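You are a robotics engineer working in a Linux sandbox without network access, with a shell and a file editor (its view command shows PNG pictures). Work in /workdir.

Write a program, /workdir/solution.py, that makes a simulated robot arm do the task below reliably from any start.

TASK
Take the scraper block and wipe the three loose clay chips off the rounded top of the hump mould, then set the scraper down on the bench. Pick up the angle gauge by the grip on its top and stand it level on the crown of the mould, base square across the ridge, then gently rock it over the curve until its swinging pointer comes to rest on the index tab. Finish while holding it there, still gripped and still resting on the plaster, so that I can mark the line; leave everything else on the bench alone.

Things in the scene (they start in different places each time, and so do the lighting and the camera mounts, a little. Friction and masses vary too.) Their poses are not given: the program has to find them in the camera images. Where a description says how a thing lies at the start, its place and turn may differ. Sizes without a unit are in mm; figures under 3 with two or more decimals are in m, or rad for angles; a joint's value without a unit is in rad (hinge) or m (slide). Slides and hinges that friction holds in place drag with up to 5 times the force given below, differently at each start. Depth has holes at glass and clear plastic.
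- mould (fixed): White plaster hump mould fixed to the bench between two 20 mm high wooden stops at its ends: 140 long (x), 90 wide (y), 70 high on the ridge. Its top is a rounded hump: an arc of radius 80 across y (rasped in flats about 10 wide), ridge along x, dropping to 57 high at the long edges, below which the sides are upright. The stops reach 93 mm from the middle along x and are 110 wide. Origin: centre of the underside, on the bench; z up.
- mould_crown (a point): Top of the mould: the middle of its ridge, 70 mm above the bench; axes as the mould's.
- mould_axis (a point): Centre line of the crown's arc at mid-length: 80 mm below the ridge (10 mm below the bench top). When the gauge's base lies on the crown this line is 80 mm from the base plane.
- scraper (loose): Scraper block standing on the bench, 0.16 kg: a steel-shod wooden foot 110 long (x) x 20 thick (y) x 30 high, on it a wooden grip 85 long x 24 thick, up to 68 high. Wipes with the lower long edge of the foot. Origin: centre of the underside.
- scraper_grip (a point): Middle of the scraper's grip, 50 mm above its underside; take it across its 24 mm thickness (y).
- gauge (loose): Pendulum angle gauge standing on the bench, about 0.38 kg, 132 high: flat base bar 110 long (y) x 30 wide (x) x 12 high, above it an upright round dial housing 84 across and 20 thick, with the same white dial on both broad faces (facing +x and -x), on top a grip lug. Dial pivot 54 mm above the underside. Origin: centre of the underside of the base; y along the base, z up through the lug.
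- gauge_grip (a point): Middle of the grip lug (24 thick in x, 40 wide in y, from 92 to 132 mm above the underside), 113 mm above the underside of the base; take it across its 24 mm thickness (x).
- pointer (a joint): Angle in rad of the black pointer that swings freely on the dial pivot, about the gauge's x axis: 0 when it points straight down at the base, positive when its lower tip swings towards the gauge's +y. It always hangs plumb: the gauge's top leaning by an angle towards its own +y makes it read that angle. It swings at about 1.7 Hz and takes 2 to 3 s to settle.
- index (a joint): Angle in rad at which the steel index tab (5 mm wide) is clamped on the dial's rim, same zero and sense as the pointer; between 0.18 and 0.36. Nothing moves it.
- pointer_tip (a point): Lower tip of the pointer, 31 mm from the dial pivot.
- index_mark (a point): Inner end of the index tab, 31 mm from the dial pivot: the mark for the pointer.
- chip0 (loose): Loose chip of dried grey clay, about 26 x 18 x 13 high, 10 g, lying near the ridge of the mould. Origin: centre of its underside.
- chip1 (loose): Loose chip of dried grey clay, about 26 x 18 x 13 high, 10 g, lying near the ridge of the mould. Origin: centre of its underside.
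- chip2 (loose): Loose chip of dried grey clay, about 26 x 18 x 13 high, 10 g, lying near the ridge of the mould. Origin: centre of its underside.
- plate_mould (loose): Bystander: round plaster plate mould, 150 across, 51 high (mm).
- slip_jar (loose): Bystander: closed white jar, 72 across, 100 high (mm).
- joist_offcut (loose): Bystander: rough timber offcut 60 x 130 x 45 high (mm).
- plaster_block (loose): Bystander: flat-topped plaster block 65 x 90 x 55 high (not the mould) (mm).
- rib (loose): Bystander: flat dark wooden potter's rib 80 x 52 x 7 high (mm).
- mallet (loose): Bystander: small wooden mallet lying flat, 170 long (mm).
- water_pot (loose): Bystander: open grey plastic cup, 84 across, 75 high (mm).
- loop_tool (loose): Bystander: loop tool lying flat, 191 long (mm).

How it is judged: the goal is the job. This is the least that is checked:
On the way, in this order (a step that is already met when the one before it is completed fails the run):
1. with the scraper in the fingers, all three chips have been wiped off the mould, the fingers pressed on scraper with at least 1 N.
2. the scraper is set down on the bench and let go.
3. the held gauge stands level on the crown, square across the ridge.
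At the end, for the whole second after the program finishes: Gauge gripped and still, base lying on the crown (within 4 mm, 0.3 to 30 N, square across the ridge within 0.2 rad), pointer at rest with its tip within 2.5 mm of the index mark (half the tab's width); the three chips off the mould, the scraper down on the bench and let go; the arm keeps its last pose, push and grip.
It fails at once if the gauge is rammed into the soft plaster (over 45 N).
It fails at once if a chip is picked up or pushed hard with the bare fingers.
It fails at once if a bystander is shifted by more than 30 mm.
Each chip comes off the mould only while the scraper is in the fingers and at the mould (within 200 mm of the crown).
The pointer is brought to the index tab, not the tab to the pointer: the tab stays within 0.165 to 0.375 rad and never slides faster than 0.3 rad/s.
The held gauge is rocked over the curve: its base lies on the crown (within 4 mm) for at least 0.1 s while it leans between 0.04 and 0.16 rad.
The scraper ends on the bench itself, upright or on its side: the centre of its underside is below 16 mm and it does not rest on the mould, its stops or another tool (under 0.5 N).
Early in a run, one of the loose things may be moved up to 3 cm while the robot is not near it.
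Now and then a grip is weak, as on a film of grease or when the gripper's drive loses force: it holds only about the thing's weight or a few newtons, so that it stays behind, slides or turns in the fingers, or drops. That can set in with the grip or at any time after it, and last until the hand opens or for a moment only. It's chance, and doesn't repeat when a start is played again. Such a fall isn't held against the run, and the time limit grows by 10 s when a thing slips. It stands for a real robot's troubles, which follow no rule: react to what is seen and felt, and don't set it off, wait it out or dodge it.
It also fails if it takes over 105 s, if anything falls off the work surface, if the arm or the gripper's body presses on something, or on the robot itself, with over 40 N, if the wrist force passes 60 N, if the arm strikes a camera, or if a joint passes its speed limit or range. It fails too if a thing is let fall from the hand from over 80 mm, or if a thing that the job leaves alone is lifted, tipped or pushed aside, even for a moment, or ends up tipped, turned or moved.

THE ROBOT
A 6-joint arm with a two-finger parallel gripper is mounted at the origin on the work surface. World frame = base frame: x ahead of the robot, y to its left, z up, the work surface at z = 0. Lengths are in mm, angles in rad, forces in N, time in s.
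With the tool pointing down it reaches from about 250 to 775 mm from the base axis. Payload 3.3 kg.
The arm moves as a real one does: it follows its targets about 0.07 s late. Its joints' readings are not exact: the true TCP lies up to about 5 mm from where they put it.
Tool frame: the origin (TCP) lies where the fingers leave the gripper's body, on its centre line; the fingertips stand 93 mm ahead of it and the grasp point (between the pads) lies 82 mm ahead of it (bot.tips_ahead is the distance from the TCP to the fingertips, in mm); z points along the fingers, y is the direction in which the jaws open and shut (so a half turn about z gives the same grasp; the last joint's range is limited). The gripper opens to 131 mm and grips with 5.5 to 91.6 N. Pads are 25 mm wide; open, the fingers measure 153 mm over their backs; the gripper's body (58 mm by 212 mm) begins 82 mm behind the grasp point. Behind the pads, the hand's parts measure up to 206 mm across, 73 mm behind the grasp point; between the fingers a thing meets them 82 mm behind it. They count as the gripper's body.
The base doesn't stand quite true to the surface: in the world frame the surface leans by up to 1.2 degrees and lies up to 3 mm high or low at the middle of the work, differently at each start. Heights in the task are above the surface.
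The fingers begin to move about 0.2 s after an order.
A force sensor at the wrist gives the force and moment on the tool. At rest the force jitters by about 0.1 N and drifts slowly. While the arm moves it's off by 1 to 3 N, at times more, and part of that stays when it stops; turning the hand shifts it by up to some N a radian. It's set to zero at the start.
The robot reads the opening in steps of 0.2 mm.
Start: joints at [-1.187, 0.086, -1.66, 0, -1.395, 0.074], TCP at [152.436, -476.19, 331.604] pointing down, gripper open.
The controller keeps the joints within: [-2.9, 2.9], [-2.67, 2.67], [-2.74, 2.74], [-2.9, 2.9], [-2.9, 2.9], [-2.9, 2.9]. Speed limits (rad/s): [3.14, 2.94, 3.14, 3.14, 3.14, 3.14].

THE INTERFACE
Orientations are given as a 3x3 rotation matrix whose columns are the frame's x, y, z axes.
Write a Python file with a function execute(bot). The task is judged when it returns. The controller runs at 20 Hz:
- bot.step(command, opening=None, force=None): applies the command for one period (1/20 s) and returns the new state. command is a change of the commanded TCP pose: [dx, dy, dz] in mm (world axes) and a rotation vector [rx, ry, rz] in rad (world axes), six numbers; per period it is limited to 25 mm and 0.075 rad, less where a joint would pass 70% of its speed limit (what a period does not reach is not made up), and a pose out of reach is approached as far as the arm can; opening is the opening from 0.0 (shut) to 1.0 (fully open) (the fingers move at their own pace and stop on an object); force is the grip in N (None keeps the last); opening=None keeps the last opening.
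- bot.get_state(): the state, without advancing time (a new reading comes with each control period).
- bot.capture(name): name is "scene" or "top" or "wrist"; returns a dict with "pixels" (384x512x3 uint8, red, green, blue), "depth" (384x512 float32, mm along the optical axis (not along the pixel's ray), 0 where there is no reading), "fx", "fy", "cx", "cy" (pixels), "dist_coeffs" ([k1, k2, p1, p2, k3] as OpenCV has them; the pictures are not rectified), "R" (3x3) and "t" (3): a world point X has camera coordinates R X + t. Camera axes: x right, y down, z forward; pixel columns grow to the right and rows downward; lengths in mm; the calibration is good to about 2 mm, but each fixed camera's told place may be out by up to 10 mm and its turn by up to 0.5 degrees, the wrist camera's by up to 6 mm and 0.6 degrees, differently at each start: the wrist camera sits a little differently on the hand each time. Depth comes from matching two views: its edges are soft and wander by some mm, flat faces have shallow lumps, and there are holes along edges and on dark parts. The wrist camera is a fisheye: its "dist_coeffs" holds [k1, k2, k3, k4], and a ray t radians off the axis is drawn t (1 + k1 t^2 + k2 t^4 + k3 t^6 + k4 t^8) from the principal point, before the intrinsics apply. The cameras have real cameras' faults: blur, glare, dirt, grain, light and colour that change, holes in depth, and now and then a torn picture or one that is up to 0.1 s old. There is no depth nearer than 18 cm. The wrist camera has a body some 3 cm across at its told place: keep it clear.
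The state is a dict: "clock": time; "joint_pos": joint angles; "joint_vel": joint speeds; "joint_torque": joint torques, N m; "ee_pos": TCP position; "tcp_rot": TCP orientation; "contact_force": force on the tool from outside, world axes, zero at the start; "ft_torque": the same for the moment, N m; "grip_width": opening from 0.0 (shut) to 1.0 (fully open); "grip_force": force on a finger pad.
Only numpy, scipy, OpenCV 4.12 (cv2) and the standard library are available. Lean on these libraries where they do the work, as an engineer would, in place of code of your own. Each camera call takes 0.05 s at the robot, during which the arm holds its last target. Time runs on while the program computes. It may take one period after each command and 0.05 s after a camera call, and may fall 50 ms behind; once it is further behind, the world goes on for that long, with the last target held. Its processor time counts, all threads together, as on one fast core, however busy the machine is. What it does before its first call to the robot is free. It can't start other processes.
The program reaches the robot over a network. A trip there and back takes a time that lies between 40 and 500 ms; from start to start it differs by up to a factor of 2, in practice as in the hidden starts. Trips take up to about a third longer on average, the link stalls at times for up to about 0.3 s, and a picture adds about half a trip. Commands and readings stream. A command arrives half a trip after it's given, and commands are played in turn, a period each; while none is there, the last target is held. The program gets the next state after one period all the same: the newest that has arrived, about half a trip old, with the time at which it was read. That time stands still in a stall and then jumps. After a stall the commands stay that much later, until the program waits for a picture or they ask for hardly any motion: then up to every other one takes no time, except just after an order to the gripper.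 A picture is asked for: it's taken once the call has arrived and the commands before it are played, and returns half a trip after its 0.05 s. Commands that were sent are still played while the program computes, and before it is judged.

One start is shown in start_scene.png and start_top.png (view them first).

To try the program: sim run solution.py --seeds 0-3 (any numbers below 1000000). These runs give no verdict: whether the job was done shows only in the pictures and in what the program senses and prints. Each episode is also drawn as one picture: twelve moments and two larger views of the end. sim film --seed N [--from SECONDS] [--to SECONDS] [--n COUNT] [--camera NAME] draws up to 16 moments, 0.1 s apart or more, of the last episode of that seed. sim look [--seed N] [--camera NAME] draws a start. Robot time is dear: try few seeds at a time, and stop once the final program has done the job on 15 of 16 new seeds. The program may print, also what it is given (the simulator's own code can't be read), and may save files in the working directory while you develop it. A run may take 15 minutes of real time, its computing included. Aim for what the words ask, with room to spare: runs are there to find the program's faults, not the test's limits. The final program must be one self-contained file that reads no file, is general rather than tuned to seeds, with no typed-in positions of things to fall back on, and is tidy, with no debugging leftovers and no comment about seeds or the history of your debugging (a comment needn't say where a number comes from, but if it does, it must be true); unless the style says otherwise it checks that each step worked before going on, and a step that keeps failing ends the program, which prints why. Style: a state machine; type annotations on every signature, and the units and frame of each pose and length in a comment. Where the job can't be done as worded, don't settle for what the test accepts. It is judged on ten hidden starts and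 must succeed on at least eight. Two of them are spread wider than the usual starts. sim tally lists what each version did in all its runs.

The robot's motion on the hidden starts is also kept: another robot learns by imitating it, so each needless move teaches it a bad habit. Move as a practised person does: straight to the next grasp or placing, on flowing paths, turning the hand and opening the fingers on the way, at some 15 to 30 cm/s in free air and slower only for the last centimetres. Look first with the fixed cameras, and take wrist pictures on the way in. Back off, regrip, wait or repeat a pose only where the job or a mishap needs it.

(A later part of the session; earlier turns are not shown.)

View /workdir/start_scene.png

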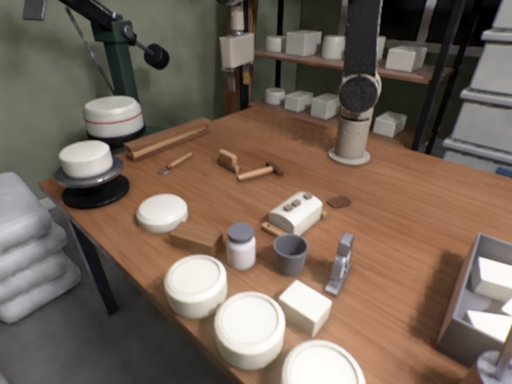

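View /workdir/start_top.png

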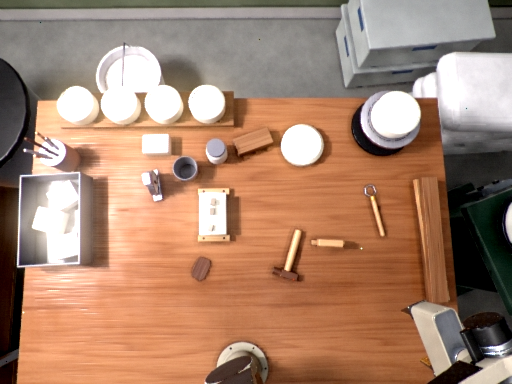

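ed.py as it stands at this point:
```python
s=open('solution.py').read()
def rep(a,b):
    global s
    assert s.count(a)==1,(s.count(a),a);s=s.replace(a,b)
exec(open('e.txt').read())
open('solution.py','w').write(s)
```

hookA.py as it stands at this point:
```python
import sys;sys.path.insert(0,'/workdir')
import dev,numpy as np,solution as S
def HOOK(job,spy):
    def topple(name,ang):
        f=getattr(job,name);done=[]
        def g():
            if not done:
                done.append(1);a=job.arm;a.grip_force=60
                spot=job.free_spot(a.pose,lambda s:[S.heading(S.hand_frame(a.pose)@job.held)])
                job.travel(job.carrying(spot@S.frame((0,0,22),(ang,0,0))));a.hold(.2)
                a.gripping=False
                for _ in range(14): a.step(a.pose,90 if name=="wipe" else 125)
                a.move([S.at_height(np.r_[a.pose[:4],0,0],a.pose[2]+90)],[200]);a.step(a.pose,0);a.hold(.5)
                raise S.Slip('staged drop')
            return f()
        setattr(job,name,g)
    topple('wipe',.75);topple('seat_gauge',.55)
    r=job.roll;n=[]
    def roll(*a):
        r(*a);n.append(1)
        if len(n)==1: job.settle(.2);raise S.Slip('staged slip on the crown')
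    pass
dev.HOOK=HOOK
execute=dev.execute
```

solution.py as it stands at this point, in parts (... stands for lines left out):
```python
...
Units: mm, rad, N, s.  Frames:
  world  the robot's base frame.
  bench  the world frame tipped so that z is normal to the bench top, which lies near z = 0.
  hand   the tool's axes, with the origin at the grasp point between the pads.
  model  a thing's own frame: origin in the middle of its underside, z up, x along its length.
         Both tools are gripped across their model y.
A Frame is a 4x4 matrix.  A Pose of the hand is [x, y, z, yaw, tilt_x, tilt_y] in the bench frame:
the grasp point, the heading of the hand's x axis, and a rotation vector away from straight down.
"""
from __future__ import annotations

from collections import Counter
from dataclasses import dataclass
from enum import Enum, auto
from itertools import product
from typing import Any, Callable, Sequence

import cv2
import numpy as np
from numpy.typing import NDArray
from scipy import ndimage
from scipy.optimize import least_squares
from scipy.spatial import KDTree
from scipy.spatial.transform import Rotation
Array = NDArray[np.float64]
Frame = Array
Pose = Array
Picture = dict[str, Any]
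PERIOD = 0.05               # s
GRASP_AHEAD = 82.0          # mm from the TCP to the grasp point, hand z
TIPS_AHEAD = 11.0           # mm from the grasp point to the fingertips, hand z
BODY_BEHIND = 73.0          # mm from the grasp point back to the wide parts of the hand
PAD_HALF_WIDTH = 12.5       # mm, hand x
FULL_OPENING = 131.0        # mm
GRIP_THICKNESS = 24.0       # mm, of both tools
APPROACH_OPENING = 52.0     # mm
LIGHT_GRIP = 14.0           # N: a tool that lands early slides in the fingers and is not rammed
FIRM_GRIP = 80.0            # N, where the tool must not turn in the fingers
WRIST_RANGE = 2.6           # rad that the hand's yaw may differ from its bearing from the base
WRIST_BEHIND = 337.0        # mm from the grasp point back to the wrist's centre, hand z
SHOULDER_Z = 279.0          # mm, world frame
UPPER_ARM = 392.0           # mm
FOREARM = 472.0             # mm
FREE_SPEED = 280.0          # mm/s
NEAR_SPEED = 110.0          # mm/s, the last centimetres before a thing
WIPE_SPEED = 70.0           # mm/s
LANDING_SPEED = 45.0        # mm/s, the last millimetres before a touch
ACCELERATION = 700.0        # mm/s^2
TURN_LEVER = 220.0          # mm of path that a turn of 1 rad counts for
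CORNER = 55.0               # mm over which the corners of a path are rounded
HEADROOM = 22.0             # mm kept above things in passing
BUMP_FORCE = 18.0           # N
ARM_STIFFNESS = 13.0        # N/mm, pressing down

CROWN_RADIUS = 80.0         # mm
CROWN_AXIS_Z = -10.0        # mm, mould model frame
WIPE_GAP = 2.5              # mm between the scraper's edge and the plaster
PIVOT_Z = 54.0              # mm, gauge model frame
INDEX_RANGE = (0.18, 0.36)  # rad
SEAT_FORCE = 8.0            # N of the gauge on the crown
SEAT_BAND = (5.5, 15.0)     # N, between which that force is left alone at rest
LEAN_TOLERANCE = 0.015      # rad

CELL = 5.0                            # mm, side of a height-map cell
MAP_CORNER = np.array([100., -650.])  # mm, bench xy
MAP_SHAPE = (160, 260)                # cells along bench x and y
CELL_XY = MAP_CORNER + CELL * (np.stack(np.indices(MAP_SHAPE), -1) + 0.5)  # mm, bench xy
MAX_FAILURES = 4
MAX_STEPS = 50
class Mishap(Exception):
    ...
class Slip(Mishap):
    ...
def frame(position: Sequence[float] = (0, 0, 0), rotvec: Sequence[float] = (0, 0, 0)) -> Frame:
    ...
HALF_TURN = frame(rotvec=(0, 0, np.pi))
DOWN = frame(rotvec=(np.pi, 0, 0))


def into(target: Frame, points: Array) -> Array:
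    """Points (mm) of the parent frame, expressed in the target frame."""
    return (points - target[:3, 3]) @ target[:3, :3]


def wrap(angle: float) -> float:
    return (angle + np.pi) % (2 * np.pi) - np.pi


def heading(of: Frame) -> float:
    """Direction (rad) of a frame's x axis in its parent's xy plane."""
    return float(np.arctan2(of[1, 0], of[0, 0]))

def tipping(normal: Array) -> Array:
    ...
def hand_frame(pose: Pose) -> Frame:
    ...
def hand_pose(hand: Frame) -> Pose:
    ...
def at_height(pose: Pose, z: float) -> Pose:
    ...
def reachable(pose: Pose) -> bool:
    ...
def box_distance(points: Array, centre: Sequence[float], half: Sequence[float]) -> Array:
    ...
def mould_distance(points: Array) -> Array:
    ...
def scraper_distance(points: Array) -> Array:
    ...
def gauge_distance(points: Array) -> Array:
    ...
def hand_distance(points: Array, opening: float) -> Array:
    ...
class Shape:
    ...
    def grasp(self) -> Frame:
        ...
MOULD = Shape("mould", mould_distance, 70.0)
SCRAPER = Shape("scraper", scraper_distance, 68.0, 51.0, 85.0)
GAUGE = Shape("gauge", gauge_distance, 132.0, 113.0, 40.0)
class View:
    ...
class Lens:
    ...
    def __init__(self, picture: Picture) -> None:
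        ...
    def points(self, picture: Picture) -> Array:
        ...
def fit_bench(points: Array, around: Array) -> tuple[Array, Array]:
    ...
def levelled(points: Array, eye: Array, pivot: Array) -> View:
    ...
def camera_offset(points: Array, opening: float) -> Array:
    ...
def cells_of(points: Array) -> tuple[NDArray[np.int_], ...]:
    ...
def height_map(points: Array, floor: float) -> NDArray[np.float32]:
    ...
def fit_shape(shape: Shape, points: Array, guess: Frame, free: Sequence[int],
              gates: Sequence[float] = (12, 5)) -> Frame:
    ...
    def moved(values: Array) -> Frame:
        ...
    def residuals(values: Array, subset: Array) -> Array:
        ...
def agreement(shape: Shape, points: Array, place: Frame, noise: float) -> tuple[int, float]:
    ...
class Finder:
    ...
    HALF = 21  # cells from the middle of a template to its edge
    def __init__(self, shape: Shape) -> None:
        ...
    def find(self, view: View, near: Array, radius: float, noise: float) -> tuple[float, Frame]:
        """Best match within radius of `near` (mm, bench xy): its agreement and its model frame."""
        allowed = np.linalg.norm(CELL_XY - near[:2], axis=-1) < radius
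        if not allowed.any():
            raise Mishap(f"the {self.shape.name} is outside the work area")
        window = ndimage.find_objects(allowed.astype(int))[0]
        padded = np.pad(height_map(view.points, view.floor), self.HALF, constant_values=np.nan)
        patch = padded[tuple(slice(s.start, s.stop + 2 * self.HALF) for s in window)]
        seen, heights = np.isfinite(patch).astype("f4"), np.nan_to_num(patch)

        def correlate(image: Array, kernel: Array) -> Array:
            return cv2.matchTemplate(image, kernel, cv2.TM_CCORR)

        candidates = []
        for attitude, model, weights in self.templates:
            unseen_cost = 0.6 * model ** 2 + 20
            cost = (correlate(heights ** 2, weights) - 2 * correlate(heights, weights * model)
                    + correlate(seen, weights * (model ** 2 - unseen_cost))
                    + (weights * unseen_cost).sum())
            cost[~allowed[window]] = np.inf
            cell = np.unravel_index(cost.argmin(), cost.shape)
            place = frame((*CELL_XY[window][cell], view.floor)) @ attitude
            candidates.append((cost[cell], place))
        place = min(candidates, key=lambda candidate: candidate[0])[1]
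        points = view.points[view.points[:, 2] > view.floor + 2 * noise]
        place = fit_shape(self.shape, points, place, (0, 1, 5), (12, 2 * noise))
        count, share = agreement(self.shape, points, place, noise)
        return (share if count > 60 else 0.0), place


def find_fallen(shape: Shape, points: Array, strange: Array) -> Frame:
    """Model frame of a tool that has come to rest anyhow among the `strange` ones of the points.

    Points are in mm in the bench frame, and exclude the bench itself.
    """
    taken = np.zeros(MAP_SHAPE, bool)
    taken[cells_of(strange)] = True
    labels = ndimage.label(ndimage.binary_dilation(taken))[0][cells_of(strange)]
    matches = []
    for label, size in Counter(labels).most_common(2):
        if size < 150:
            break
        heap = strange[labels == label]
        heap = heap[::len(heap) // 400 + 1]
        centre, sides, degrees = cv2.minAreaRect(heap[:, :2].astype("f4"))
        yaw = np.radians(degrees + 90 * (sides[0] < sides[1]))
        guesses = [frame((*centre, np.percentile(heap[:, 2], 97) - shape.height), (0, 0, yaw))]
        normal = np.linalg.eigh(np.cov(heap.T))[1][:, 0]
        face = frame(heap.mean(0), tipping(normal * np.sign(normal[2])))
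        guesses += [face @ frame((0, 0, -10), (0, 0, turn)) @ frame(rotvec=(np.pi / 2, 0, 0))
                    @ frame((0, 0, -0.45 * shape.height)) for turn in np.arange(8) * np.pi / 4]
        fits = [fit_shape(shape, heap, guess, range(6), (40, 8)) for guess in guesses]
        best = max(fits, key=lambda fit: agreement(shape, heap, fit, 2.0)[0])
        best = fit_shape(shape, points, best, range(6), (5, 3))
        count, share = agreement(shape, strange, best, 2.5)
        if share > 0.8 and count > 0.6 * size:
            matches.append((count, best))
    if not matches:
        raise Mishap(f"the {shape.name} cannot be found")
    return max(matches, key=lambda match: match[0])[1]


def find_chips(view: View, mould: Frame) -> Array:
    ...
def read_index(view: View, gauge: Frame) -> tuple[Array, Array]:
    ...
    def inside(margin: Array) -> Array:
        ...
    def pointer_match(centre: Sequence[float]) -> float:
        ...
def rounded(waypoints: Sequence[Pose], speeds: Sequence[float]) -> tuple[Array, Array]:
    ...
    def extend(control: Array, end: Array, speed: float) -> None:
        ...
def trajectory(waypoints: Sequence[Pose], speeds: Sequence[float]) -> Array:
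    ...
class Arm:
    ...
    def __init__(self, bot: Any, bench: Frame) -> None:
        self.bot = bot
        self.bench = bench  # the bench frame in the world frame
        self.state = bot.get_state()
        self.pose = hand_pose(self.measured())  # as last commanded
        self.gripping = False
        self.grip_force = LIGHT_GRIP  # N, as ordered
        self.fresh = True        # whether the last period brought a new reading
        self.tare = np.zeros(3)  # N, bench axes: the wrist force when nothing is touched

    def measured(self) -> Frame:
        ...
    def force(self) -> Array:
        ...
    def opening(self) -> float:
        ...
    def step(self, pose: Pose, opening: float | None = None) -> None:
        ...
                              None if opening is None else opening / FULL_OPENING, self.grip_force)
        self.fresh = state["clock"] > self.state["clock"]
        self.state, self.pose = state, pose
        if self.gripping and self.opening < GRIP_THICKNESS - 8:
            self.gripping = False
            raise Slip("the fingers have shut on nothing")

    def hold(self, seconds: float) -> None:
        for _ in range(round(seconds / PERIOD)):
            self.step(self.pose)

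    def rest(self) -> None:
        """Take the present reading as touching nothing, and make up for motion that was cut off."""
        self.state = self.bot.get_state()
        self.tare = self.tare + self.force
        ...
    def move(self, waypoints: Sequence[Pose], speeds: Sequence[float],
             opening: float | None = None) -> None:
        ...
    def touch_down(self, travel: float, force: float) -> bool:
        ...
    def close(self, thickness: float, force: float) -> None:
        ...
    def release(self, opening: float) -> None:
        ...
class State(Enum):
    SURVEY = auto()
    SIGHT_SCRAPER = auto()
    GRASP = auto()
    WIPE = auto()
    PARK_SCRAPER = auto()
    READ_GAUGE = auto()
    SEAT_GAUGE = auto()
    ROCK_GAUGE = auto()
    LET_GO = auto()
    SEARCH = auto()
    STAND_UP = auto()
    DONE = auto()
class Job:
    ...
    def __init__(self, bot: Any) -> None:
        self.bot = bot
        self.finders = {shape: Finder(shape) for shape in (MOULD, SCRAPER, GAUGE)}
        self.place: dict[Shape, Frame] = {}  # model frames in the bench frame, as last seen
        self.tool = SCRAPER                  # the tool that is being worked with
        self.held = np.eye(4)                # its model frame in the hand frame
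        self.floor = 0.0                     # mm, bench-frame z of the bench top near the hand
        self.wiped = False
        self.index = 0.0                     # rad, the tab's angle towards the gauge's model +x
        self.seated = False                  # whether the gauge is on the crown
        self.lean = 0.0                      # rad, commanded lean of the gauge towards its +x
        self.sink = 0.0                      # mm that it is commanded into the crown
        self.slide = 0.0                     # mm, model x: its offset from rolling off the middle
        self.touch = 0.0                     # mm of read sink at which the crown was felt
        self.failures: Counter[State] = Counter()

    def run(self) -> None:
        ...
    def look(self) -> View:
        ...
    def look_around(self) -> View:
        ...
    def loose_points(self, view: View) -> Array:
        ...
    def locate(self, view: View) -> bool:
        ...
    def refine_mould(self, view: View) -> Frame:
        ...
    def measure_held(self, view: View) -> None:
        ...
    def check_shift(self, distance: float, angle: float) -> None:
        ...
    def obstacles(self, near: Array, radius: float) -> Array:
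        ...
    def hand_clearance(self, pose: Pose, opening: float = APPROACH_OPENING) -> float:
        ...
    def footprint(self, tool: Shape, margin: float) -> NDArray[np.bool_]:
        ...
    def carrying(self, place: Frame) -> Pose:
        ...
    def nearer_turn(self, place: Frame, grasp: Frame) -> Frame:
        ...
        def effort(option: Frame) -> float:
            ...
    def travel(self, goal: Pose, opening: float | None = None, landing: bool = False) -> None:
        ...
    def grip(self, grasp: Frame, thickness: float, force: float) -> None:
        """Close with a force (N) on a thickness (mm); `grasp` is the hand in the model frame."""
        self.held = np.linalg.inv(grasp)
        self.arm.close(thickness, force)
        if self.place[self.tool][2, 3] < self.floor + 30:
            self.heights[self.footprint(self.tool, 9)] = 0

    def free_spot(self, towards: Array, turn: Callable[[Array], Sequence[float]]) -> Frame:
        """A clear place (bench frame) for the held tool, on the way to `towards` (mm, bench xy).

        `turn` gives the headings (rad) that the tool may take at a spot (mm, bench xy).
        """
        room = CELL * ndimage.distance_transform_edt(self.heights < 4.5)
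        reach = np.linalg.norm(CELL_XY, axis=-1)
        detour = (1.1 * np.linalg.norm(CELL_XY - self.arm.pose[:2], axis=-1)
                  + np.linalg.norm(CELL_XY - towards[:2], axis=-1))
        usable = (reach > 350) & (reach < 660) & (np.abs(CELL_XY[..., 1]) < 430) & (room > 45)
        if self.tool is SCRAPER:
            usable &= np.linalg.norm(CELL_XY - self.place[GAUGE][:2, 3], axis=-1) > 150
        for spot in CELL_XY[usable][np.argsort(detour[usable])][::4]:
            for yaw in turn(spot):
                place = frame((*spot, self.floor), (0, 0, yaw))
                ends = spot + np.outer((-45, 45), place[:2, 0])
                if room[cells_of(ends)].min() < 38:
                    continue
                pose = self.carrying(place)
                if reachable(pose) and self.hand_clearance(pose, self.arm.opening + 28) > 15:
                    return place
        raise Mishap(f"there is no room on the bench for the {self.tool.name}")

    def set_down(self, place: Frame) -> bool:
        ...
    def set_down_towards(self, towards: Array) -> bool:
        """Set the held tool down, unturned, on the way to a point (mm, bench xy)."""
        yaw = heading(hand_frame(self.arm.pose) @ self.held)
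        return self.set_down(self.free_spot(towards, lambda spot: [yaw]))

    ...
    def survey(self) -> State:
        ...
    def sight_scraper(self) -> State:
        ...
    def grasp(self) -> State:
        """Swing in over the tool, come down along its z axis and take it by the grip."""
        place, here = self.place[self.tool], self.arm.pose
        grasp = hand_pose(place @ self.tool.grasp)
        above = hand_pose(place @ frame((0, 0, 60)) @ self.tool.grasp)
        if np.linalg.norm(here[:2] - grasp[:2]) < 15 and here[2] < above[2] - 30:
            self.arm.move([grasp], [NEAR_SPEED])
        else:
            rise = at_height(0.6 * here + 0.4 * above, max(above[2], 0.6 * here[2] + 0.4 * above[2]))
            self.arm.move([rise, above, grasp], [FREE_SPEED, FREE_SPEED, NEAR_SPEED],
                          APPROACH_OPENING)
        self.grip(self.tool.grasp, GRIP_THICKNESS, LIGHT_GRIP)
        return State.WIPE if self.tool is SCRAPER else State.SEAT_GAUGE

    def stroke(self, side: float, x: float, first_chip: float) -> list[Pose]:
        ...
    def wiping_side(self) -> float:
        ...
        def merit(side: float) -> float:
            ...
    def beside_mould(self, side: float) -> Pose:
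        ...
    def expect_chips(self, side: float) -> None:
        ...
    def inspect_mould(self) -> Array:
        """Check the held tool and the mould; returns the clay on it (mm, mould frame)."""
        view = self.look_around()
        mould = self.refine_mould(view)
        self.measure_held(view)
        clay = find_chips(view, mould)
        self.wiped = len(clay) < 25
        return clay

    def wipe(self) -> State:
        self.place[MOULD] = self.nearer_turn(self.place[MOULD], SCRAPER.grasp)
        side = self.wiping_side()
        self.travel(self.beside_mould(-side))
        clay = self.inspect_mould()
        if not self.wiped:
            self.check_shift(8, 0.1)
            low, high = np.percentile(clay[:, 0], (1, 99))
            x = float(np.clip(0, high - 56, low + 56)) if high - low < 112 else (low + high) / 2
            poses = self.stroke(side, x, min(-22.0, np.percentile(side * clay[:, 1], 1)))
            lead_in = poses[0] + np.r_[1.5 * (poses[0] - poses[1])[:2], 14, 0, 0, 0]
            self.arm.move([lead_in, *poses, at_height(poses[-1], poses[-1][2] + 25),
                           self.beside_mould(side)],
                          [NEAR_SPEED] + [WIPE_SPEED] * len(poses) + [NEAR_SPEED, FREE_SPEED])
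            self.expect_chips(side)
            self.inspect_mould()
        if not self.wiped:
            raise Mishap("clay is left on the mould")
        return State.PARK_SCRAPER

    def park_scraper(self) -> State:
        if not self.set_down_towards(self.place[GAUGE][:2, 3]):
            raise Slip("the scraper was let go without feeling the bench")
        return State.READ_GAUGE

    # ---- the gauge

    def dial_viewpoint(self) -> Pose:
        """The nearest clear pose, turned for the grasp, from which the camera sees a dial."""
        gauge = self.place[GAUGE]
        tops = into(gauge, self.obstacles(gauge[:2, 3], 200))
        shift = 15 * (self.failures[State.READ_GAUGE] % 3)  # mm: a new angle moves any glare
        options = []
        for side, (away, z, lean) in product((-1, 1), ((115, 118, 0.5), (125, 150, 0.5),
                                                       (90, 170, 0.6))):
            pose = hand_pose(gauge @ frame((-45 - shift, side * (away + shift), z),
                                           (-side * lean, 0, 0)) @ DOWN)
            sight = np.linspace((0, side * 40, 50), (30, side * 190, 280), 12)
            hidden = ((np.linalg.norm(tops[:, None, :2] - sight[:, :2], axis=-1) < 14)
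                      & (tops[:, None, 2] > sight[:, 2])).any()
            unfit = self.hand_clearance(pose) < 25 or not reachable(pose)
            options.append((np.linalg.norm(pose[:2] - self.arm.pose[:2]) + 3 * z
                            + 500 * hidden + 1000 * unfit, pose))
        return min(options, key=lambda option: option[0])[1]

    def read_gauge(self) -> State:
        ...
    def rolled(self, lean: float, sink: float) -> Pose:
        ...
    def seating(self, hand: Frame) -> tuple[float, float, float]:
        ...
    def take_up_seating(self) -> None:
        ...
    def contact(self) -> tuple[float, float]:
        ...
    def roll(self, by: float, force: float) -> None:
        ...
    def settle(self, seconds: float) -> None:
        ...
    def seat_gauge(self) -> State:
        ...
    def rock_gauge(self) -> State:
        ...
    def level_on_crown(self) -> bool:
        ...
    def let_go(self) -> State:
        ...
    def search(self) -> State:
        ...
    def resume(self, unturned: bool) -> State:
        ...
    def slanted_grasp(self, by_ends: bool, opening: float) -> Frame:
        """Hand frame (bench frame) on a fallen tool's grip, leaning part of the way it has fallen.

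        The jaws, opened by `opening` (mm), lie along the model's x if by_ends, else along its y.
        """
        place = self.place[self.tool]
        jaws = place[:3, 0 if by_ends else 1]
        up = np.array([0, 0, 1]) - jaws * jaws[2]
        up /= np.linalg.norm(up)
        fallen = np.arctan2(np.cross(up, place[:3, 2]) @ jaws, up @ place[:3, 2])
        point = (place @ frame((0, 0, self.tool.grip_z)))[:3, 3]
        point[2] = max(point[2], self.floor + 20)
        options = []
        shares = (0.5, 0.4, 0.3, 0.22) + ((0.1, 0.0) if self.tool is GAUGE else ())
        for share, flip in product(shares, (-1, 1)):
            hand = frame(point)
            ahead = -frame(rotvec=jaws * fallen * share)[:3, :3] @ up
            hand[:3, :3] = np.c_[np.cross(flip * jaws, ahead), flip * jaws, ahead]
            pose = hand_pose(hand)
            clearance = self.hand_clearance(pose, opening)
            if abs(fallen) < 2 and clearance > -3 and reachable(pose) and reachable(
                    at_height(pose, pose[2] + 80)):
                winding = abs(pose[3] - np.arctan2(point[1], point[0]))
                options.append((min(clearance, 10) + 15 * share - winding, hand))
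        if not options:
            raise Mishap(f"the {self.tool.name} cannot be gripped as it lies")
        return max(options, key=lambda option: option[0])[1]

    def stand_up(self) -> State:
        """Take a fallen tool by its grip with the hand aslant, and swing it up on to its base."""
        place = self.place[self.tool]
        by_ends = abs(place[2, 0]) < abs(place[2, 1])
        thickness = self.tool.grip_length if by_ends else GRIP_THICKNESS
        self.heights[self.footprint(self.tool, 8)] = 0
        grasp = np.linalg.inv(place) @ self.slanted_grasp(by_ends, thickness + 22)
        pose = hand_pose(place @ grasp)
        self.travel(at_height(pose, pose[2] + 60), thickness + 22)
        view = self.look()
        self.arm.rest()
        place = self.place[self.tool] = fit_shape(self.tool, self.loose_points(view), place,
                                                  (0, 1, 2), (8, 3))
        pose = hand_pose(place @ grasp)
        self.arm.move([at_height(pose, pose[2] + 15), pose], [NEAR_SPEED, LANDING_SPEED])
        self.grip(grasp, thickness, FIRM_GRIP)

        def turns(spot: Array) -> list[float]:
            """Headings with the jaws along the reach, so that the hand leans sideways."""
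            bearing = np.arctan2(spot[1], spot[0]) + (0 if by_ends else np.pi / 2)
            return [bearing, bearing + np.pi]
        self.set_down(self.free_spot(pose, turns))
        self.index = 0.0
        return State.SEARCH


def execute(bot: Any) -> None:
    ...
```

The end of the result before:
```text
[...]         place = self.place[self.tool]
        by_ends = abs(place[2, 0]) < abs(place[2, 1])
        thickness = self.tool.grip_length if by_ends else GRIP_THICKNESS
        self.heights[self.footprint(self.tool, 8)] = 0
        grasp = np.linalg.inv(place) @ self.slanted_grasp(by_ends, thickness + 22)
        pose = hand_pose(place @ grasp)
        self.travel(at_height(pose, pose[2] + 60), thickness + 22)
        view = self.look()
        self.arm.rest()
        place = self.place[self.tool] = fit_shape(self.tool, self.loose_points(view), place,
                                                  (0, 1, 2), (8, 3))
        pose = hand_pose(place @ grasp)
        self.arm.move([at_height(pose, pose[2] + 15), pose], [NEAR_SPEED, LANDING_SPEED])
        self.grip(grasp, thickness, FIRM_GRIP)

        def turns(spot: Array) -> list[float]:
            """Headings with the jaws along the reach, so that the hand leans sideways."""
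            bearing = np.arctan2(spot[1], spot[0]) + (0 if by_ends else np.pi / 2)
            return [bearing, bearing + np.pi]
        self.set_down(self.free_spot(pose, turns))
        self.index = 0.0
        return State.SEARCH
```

```bash
cd /workdir; cat > e.txt <<'E'
rep("        clay = find_chips(view, mould)\n","""        clay = find_chips(view, mould)
        in_mould = np.linalg.inv(mould) @ self.arm.measured() @ self.held
        clay = clay[self.tool.distance(into(in_mould, clay)) > 4]
""")
rep("SEAT_BAND = (5.5, 15.0) ","SEAT_BAND = (6.5, 15.0) ")
rep("from typing import","from operator import itemgetter\nfrom typing import")
s=s.replace("key=lambda option: option[0]","key=itemgetter(0)").replace("key=lambda match: match[0]","key=itemgetter(0)").replace("key=lambda candidate: candidate[0]","key=itemgetter(0)")
rep("best = max(fits, key=lambda fit: agreement(shape, heap, fit, 2.0)[0])","best = fits[np.argmax([agreement(shape, heap, fit, 2.0)[0] for fit in fits])]")
rep('''    def free_spot(self, towards: Array, turn: Callable[[Array], Sequence[float]]) -> Frame:
        """A clear place (bench frame) for the held tool, on the way to `towards` (mm, bench xy).

        `turn` gives the headings (rad) that the tool may take at a spot (mm, bench xy).
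''','''    def free_spot(self, towards: Array, headings: Sequence[float], radial: bool = False) -> Frame:
        """A clear place (bench frame) for the held tool, on the way to `towards` (mm, bench xy).

        The tool may take any of the headings (rad): from bench x, or if radial from its bearing.
''')
rep("for yaw in turn(spot):","for yaw in np.add(headings, radial * np.arctan2(spot[1], spot[0])):")
rep("lambda spot: [yaw]","[yaw]")
i=s.index("\n        def turns(");j=s.index("        self.index = 0.0\n        return State.SEARCH")
s=s[:i]+'''        # With the jaws along the reach the hand leans sideways, which the wrist does easily.
        headings = (0, np.pi) if by_ends else (-np.pi / 2, np.pi / 2)
        self.set_down(self.free_spot(pose, headings, radial=True))
'''+s[j:]
rep('''            rise = at_height(0.6 * here + 0.4 * above, max(above[2], 0.6 * here[2] + 0.4 * above[2]))
            self.arm.move([rise, above, grasp], [FREE_SPEED, FREE_SPEED, NEAR_SPEED],
                          APPROACH_OPENING)
''','''            rise = 0.6 * here + 0.4 * above
            self.arm.move([at_height(rise, max(rise[2], above[2])), above, grasp],
                          [FREE_SPEED, FREE_SPEED, NEAR_SPEED], APPROACH_OPENING)
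''')
rep("def wrap(angle: float) -> float:\n",'def wrap(angle: float) -> float:\n    """The same angle (rad) between -pi and pi."""\n')
rep("    def hold(self, seconds: float) -> None:\n",'    def hold(self, seconds: float) -> None:\n        """Keep the commanded pose."""\n')
rep("    def wipe(self) -> State:\n",'    def wipe(self) -> State:\n        """Look at the mould, push all the clay off it in one stroke, and look again."""\n')
rep("    def park_scraper(self) -> State:\n",'    def park_scraper(self) -> State:\n        """Stand the scraper on a clear part of the bench, on the way to the gauge."""\n')
rep('''        self.grip_force = LIGHT_GRIP  # N, as ordered
        self.fresh = True        # whether the last period brought a new reading
        self.tare = np.zeros(3)  # N, bench axes''','''        self.grip_force = LIGHT_GRIP  # N, as ordered
        self.fresh = True             # whether the last period brought a new reading
        self.tare = np.zeros(3)       # N, bench axes''')
rep("the grasp point, the heading of the hand's x axis, and a rotation vector away from straight down.\n","the grasp point, the heading of the hand's x axis, and a rotation vector away from straight down.\nLengths without a comment of their own are in mm, in the frame of the expression they stand in.\n")
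E
python3 ed.py; awk 'length>100{print FILENAME": "FNR}' solution.py; grep -n lambda solution.py; sed -i 's/lambda s:\[S.heading(S.hand_frame(a.pose)@job.held)\]/[S.heading(S.hand_frame(a.pose)@job.held)]/' hookA.py
cat > t8.py <<'E'
import pickle,glob,numpy as np,solution as S
np.set_printoptions(precision=2,suppress=True,linewidth=200)
class B:
    def __init__(s,d):s.d=d
    def get_state(s):return s.d['pics'][0][3]
    def capture(s,n):return s.d['pics'][n!='top'][2]
j=S.Job(None);seen=set()
for f in sorted(glob.glob('data/run*')):
    j.bot=B(pickle.load(open(f,'rb')));j.survey();p=j.place;k=tuple((p[S.MOULD][:2,3]/4).round())
    if k in seen: continue
    seen.add(k);j.heights[j.footprint(S.SCRAPER,16)]=0
    print(p[S.MOULD][:2,3].round(),round(S.wrap(2*S.heading(p[S.MOULD]))/2,2),'scr',p[S.SCRAPER][:2,3].round(),'g',p[S.GAUGE][:2,3].round(),'s-g',np.linalg.norm((p[S.GAUGE]-p[S.SCRAPER])[:2,3]).round(),'clear',round(j.hand_clearance(S.hand_pose(p[S.SCRAPER]@S.SCRAPER.grasp))))
E
python3 t8.py
```

```text
[ 599. -139.] -0.24 scr [ 517. -254.] g [597. 304.] s-g 564.0 clear 43
[535.  77.] 0.07 scr [423. 403.] g [ 551. -367.] s-g 780.0 clear 32
[546.  83.] -0.31 scr [484. 397.] g [ 393. -280.] s-g 683.0 clear 21
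[630.  50.] 0.27 scr [ 468. -255.] g [596. 210.] s-g 482.0 clear 61
[ 570. -100.] -0.24 scr [ 628. -318.] g [624. 347.] s-g 664.0 clear 29
[636.   8.] -0.14 scr [584. 213.] g [ 551. -195.] s-g 409.0 clear 52
[459. -30.] 0.19 scr [ 511. -368.] g [529. 326.] s-g 695.0 clear 34
[503. 136.] -0.15 scr [672. 237.] g [ 410. -230.] s-g 536.0 clear 59
[678.   4.] 0.16 scr [ 482. -369.] g [543. 323.] s-g 695.0 clear 65
[550.  64.] -0.09 scr [598. 361.] g [ 505. -310.] s-g 677.0 clear 59
[498.  84.] -0.29 scr [546. 381.] g [ 436. -358.] s-g 747.0 clear 19
[613. 172.] -0.21 scr [470. 424.] g [ 438. -269.] s-g 694.0 clear 49
[ 588. -109.] -0.2 scr [573. 266.] g [ 444. -270.] s-g 551.0 clear 24
[619.  31.] -0.14 scr [ 578. -343.] g [483. 155.] s-g 507.0 clear 81
[554.  10.] 0.23 scr [ 559. -332.] g [599. 187.] s-g 521.0 clear 16
[488.  22.] -0.28 scr [407. 317.] g [ 500. -133.] s-g 459.0 clear 38
[455.  76.] -0.07 scr [ 451. -390.] g [494. 293.] s-g 684.0 clear 76
[ 520. -116.] 0.01 scr [ 434. -295.] g [548. 218.] s-g 525.0 clear 31
[572.   7.] 0.1 scr [ 457. -306.] g [593. 361.] s-g 681.0 clear 45
[667. -46.] -0.23 scr [579. 284.] g [ 435. -222.] s-g 526.0 clear 33
[645. -69.] -0.27 scr [ 555. -206.] g [454. 197.] s-g 416.0 clear 34
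[613. -28.] -0.04 scr [ 444. -233.] g [623. 288.] s-g 551.0 clear 47
[455.  45.] 0.01 scr [ 489. -330.] g [389. 340.] s-g 678.0 clear 100
```

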